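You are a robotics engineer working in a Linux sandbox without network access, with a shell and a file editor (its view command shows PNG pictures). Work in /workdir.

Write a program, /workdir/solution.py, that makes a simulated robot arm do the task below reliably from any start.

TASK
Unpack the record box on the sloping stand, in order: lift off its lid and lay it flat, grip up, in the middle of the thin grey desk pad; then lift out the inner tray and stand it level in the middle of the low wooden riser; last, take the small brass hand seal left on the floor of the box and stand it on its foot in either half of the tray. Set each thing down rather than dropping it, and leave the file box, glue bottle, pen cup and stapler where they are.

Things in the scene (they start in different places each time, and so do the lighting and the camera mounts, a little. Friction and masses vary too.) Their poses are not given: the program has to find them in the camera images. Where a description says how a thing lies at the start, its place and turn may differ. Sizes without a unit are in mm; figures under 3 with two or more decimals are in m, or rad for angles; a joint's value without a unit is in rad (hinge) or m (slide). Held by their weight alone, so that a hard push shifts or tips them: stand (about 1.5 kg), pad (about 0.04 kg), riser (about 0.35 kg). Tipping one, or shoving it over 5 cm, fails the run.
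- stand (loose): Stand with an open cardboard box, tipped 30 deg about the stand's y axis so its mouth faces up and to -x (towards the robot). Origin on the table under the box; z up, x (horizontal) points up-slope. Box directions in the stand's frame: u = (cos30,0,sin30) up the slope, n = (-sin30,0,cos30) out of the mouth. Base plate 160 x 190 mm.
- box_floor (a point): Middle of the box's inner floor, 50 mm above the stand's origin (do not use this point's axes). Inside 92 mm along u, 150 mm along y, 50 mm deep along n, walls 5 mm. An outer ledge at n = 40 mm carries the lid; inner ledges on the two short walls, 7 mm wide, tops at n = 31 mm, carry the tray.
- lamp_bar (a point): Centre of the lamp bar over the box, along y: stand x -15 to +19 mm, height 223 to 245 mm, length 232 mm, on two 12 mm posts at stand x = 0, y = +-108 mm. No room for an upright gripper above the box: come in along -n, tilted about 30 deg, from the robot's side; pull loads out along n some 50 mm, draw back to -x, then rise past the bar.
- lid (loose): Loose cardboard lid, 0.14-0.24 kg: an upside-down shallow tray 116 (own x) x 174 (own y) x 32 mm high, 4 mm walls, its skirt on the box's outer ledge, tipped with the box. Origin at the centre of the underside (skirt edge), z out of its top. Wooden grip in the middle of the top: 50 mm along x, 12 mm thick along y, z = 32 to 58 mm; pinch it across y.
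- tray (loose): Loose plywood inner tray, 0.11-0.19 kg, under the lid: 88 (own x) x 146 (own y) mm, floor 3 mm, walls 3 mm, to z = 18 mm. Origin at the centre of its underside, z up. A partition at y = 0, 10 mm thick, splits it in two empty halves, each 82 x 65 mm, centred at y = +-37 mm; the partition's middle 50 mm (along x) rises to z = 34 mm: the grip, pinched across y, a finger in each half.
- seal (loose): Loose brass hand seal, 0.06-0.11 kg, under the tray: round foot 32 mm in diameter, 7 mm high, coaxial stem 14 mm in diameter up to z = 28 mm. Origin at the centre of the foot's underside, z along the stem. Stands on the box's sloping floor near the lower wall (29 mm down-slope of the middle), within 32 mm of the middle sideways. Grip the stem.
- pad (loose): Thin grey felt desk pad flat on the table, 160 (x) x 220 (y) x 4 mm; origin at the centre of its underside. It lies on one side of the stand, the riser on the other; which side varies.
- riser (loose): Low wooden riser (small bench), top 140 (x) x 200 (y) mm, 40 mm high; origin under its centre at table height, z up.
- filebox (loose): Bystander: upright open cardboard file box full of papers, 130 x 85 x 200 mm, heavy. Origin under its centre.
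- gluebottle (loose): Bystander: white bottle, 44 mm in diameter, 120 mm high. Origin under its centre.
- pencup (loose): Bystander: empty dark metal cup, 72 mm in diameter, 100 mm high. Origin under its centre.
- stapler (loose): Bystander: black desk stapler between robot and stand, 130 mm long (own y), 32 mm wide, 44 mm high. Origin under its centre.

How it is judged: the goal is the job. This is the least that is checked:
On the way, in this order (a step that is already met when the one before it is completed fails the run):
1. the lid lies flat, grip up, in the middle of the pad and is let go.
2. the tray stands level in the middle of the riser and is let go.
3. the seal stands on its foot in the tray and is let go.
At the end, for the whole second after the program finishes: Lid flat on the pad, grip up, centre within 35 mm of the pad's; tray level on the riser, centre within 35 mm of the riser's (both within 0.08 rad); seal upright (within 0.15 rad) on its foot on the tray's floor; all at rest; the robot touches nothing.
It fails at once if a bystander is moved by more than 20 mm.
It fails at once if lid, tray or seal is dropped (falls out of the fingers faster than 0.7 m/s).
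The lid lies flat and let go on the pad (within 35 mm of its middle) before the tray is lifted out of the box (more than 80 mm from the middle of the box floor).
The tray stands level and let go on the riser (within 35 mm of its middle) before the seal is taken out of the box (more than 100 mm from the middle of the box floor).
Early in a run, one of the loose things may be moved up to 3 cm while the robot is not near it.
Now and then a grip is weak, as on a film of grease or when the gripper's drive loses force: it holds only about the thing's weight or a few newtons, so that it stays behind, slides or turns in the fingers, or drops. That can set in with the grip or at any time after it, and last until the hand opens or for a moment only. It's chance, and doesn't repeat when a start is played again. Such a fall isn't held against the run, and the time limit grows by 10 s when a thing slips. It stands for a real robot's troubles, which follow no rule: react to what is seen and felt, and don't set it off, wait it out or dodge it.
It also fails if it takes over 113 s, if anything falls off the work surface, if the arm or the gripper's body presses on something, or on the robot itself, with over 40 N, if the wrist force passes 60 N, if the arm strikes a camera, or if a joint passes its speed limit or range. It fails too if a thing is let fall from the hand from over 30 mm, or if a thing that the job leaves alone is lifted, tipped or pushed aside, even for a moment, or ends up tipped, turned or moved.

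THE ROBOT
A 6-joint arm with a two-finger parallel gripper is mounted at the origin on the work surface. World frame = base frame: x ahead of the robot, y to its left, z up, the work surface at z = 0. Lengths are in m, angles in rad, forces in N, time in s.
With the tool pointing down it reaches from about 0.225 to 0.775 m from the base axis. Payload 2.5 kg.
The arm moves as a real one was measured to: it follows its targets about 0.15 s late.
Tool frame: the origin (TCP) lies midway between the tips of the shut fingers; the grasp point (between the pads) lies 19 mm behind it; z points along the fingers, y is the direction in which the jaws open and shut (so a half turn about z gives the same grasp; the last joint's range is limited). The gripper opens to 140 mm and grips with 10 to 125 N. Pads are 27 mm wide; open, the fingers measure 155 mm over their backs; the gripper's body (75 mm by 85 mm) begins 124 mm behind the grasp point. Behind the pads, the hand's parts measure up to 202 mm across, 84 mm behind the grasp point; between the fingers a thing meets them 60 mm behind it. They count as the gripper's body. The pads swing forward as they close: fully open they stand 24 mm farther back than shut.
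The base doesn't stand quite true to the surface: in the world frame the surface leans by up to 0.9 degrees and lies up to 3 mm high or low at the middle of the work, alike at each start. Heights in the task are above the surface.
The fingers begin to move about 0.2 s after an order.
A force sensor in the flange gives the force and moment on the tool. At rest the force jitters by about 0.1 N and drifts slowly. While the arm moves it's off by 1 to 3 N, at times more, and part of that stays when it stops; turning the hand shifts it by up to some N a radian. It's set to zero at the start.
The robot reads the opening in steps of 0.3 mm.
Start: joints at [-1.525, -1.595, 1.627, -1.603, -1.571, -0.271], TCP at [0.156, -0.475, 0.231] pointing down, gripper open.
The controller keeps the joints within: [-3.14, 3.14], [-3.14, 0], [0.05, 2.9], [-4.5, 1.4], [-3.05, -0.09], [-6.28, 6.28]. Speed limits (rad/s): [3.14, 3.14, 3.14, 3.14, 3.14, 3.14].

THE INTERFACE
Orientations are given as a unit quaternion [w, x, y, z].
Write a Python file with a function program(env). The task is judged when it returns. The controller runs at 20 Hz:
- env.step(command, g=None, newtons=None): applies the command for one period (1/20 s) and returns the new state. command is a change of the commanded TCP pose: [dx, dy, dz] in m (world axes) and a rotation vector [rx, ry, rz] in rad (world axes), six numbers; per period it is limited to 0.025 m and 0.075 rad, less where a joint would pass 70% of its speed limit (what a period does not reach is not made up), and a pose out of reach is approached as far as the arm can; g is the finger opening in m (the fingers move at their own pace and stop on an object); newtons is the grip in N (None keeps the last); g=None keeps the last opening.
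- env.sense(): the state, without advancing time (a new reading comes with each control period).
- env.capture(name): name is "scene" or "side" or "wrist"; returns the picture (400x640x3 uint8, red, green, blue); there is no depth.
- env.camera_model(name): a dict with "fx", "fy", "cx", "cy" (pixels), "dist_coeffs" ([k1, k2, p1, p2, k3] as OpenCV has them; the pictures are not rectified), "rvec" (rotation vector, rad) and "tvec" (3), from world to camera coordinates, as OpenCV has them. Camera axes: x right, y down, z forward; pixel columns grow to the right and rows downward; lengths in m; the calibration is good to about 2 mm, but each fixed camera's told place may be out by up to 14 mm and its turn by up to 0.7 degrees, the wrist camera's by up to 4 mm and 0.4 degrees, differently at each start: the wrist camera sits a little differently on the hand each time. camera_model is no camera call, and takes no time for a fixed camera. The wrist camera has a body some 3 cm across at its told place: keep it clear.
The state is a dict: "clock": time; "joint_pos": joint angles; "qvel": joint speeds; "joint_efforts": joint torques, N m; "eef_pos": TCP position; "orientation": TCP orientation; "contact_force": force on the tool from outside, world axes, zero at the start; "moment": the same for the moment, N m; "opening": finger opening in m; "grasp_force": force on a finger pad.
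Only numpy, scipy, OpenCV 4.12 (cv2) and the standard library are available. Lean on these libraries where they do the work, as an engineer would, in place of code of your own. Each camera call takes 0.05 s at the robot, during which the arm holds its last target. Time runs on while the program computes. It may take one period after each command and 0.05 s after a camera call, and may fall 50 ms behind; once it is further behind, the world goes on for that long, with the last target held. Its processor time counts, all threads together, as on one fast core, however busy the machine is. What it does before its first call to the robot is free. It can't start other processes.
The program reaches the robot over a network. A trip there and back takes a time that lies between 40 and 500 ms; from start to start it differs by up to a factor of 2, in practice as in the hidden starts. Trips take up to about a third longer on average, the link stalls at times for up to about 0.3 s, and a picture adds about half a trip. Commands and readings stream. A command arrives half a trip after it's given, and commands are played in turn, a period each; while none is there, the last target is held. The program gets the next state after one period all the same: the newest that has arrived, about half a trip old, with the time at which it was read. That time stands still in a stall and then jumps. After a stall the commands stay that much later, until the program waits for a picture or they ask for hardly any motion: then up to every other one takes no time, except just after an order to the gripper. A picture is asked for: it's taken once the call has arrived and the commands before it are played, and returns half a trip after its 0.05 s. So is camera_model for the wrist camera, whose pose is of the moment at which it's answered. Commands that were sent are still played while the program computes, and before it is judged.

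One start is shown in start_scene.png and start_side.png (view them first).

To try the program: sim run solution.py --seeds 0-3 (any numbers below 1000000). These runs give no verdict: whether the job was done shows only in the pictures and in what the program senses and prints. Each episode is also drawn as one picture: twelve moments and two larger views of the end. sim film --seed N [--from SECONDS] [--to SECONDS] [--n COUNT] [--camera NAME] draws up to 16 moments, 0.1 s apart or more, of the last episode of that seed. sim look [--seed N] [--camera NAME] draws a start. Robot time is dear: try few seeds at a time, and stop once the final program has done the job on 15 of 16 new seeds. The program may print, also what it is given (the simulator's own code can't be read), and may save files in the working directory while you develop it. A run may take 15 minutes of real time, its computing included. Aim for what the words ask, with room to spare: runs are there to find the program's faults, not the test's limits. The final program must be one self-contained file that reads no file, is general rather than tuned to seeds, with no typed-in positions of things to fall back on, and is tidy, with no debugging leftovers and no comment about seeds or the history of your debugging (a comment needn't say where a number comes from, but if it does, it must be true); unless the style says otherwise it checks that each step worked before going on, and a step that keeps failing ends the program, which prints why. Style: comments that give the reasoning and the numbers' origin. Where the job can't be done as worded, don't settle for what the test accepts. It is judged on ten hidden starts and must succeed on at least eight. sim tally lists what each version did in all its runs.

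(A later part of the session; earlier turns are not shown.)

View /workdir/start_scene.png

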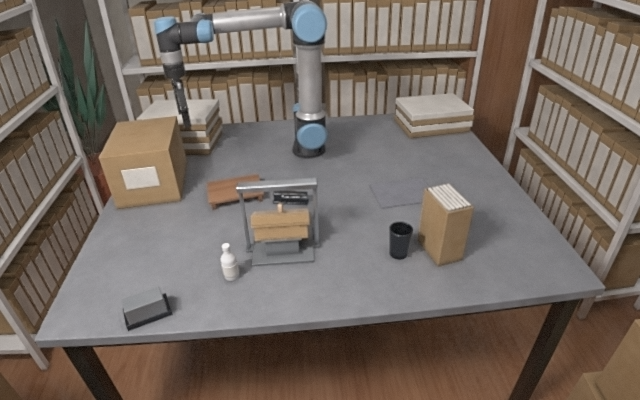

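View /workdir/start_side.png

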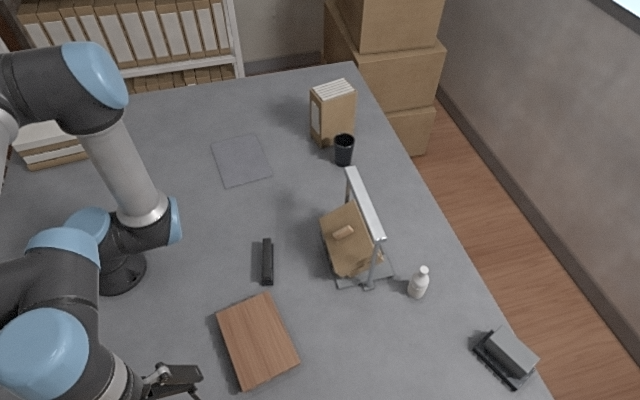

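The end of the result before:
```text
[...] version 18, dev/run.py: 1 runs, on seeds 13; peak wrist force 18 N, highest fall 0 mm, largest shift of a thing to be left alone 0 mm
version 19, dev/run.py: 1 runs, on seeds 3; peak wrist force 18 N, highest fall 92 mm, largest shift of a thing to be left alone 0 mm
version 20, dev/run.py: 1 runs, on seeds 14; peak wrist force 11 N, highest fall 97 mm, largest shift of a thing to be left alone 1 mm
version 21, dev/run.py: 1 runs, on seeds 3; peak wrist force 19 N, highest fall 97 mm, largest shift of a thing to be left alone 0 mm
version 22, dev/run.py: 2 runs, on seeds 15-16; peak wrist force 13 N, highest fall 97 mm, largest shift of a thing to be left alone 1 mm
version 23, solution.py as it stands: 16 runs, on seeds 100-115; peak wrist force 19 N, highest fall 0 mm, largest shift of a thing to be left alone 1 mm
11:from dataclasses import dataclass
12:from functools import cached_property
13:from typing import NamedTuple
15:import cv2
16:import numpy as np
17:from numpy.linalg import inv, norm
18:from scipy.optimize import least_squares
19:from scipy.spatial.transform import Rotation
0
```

```bash
cd /workdir && sim tally --help 2>&1 | head -20; rm -rf __pycache__; ls
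```

```text
usage: sim tally [-h] [program]

positional arguments:
  program

options:
  -h, --help  show this help message and exit
dev
pics
solution.py
start_scene.png
start_side.png
```

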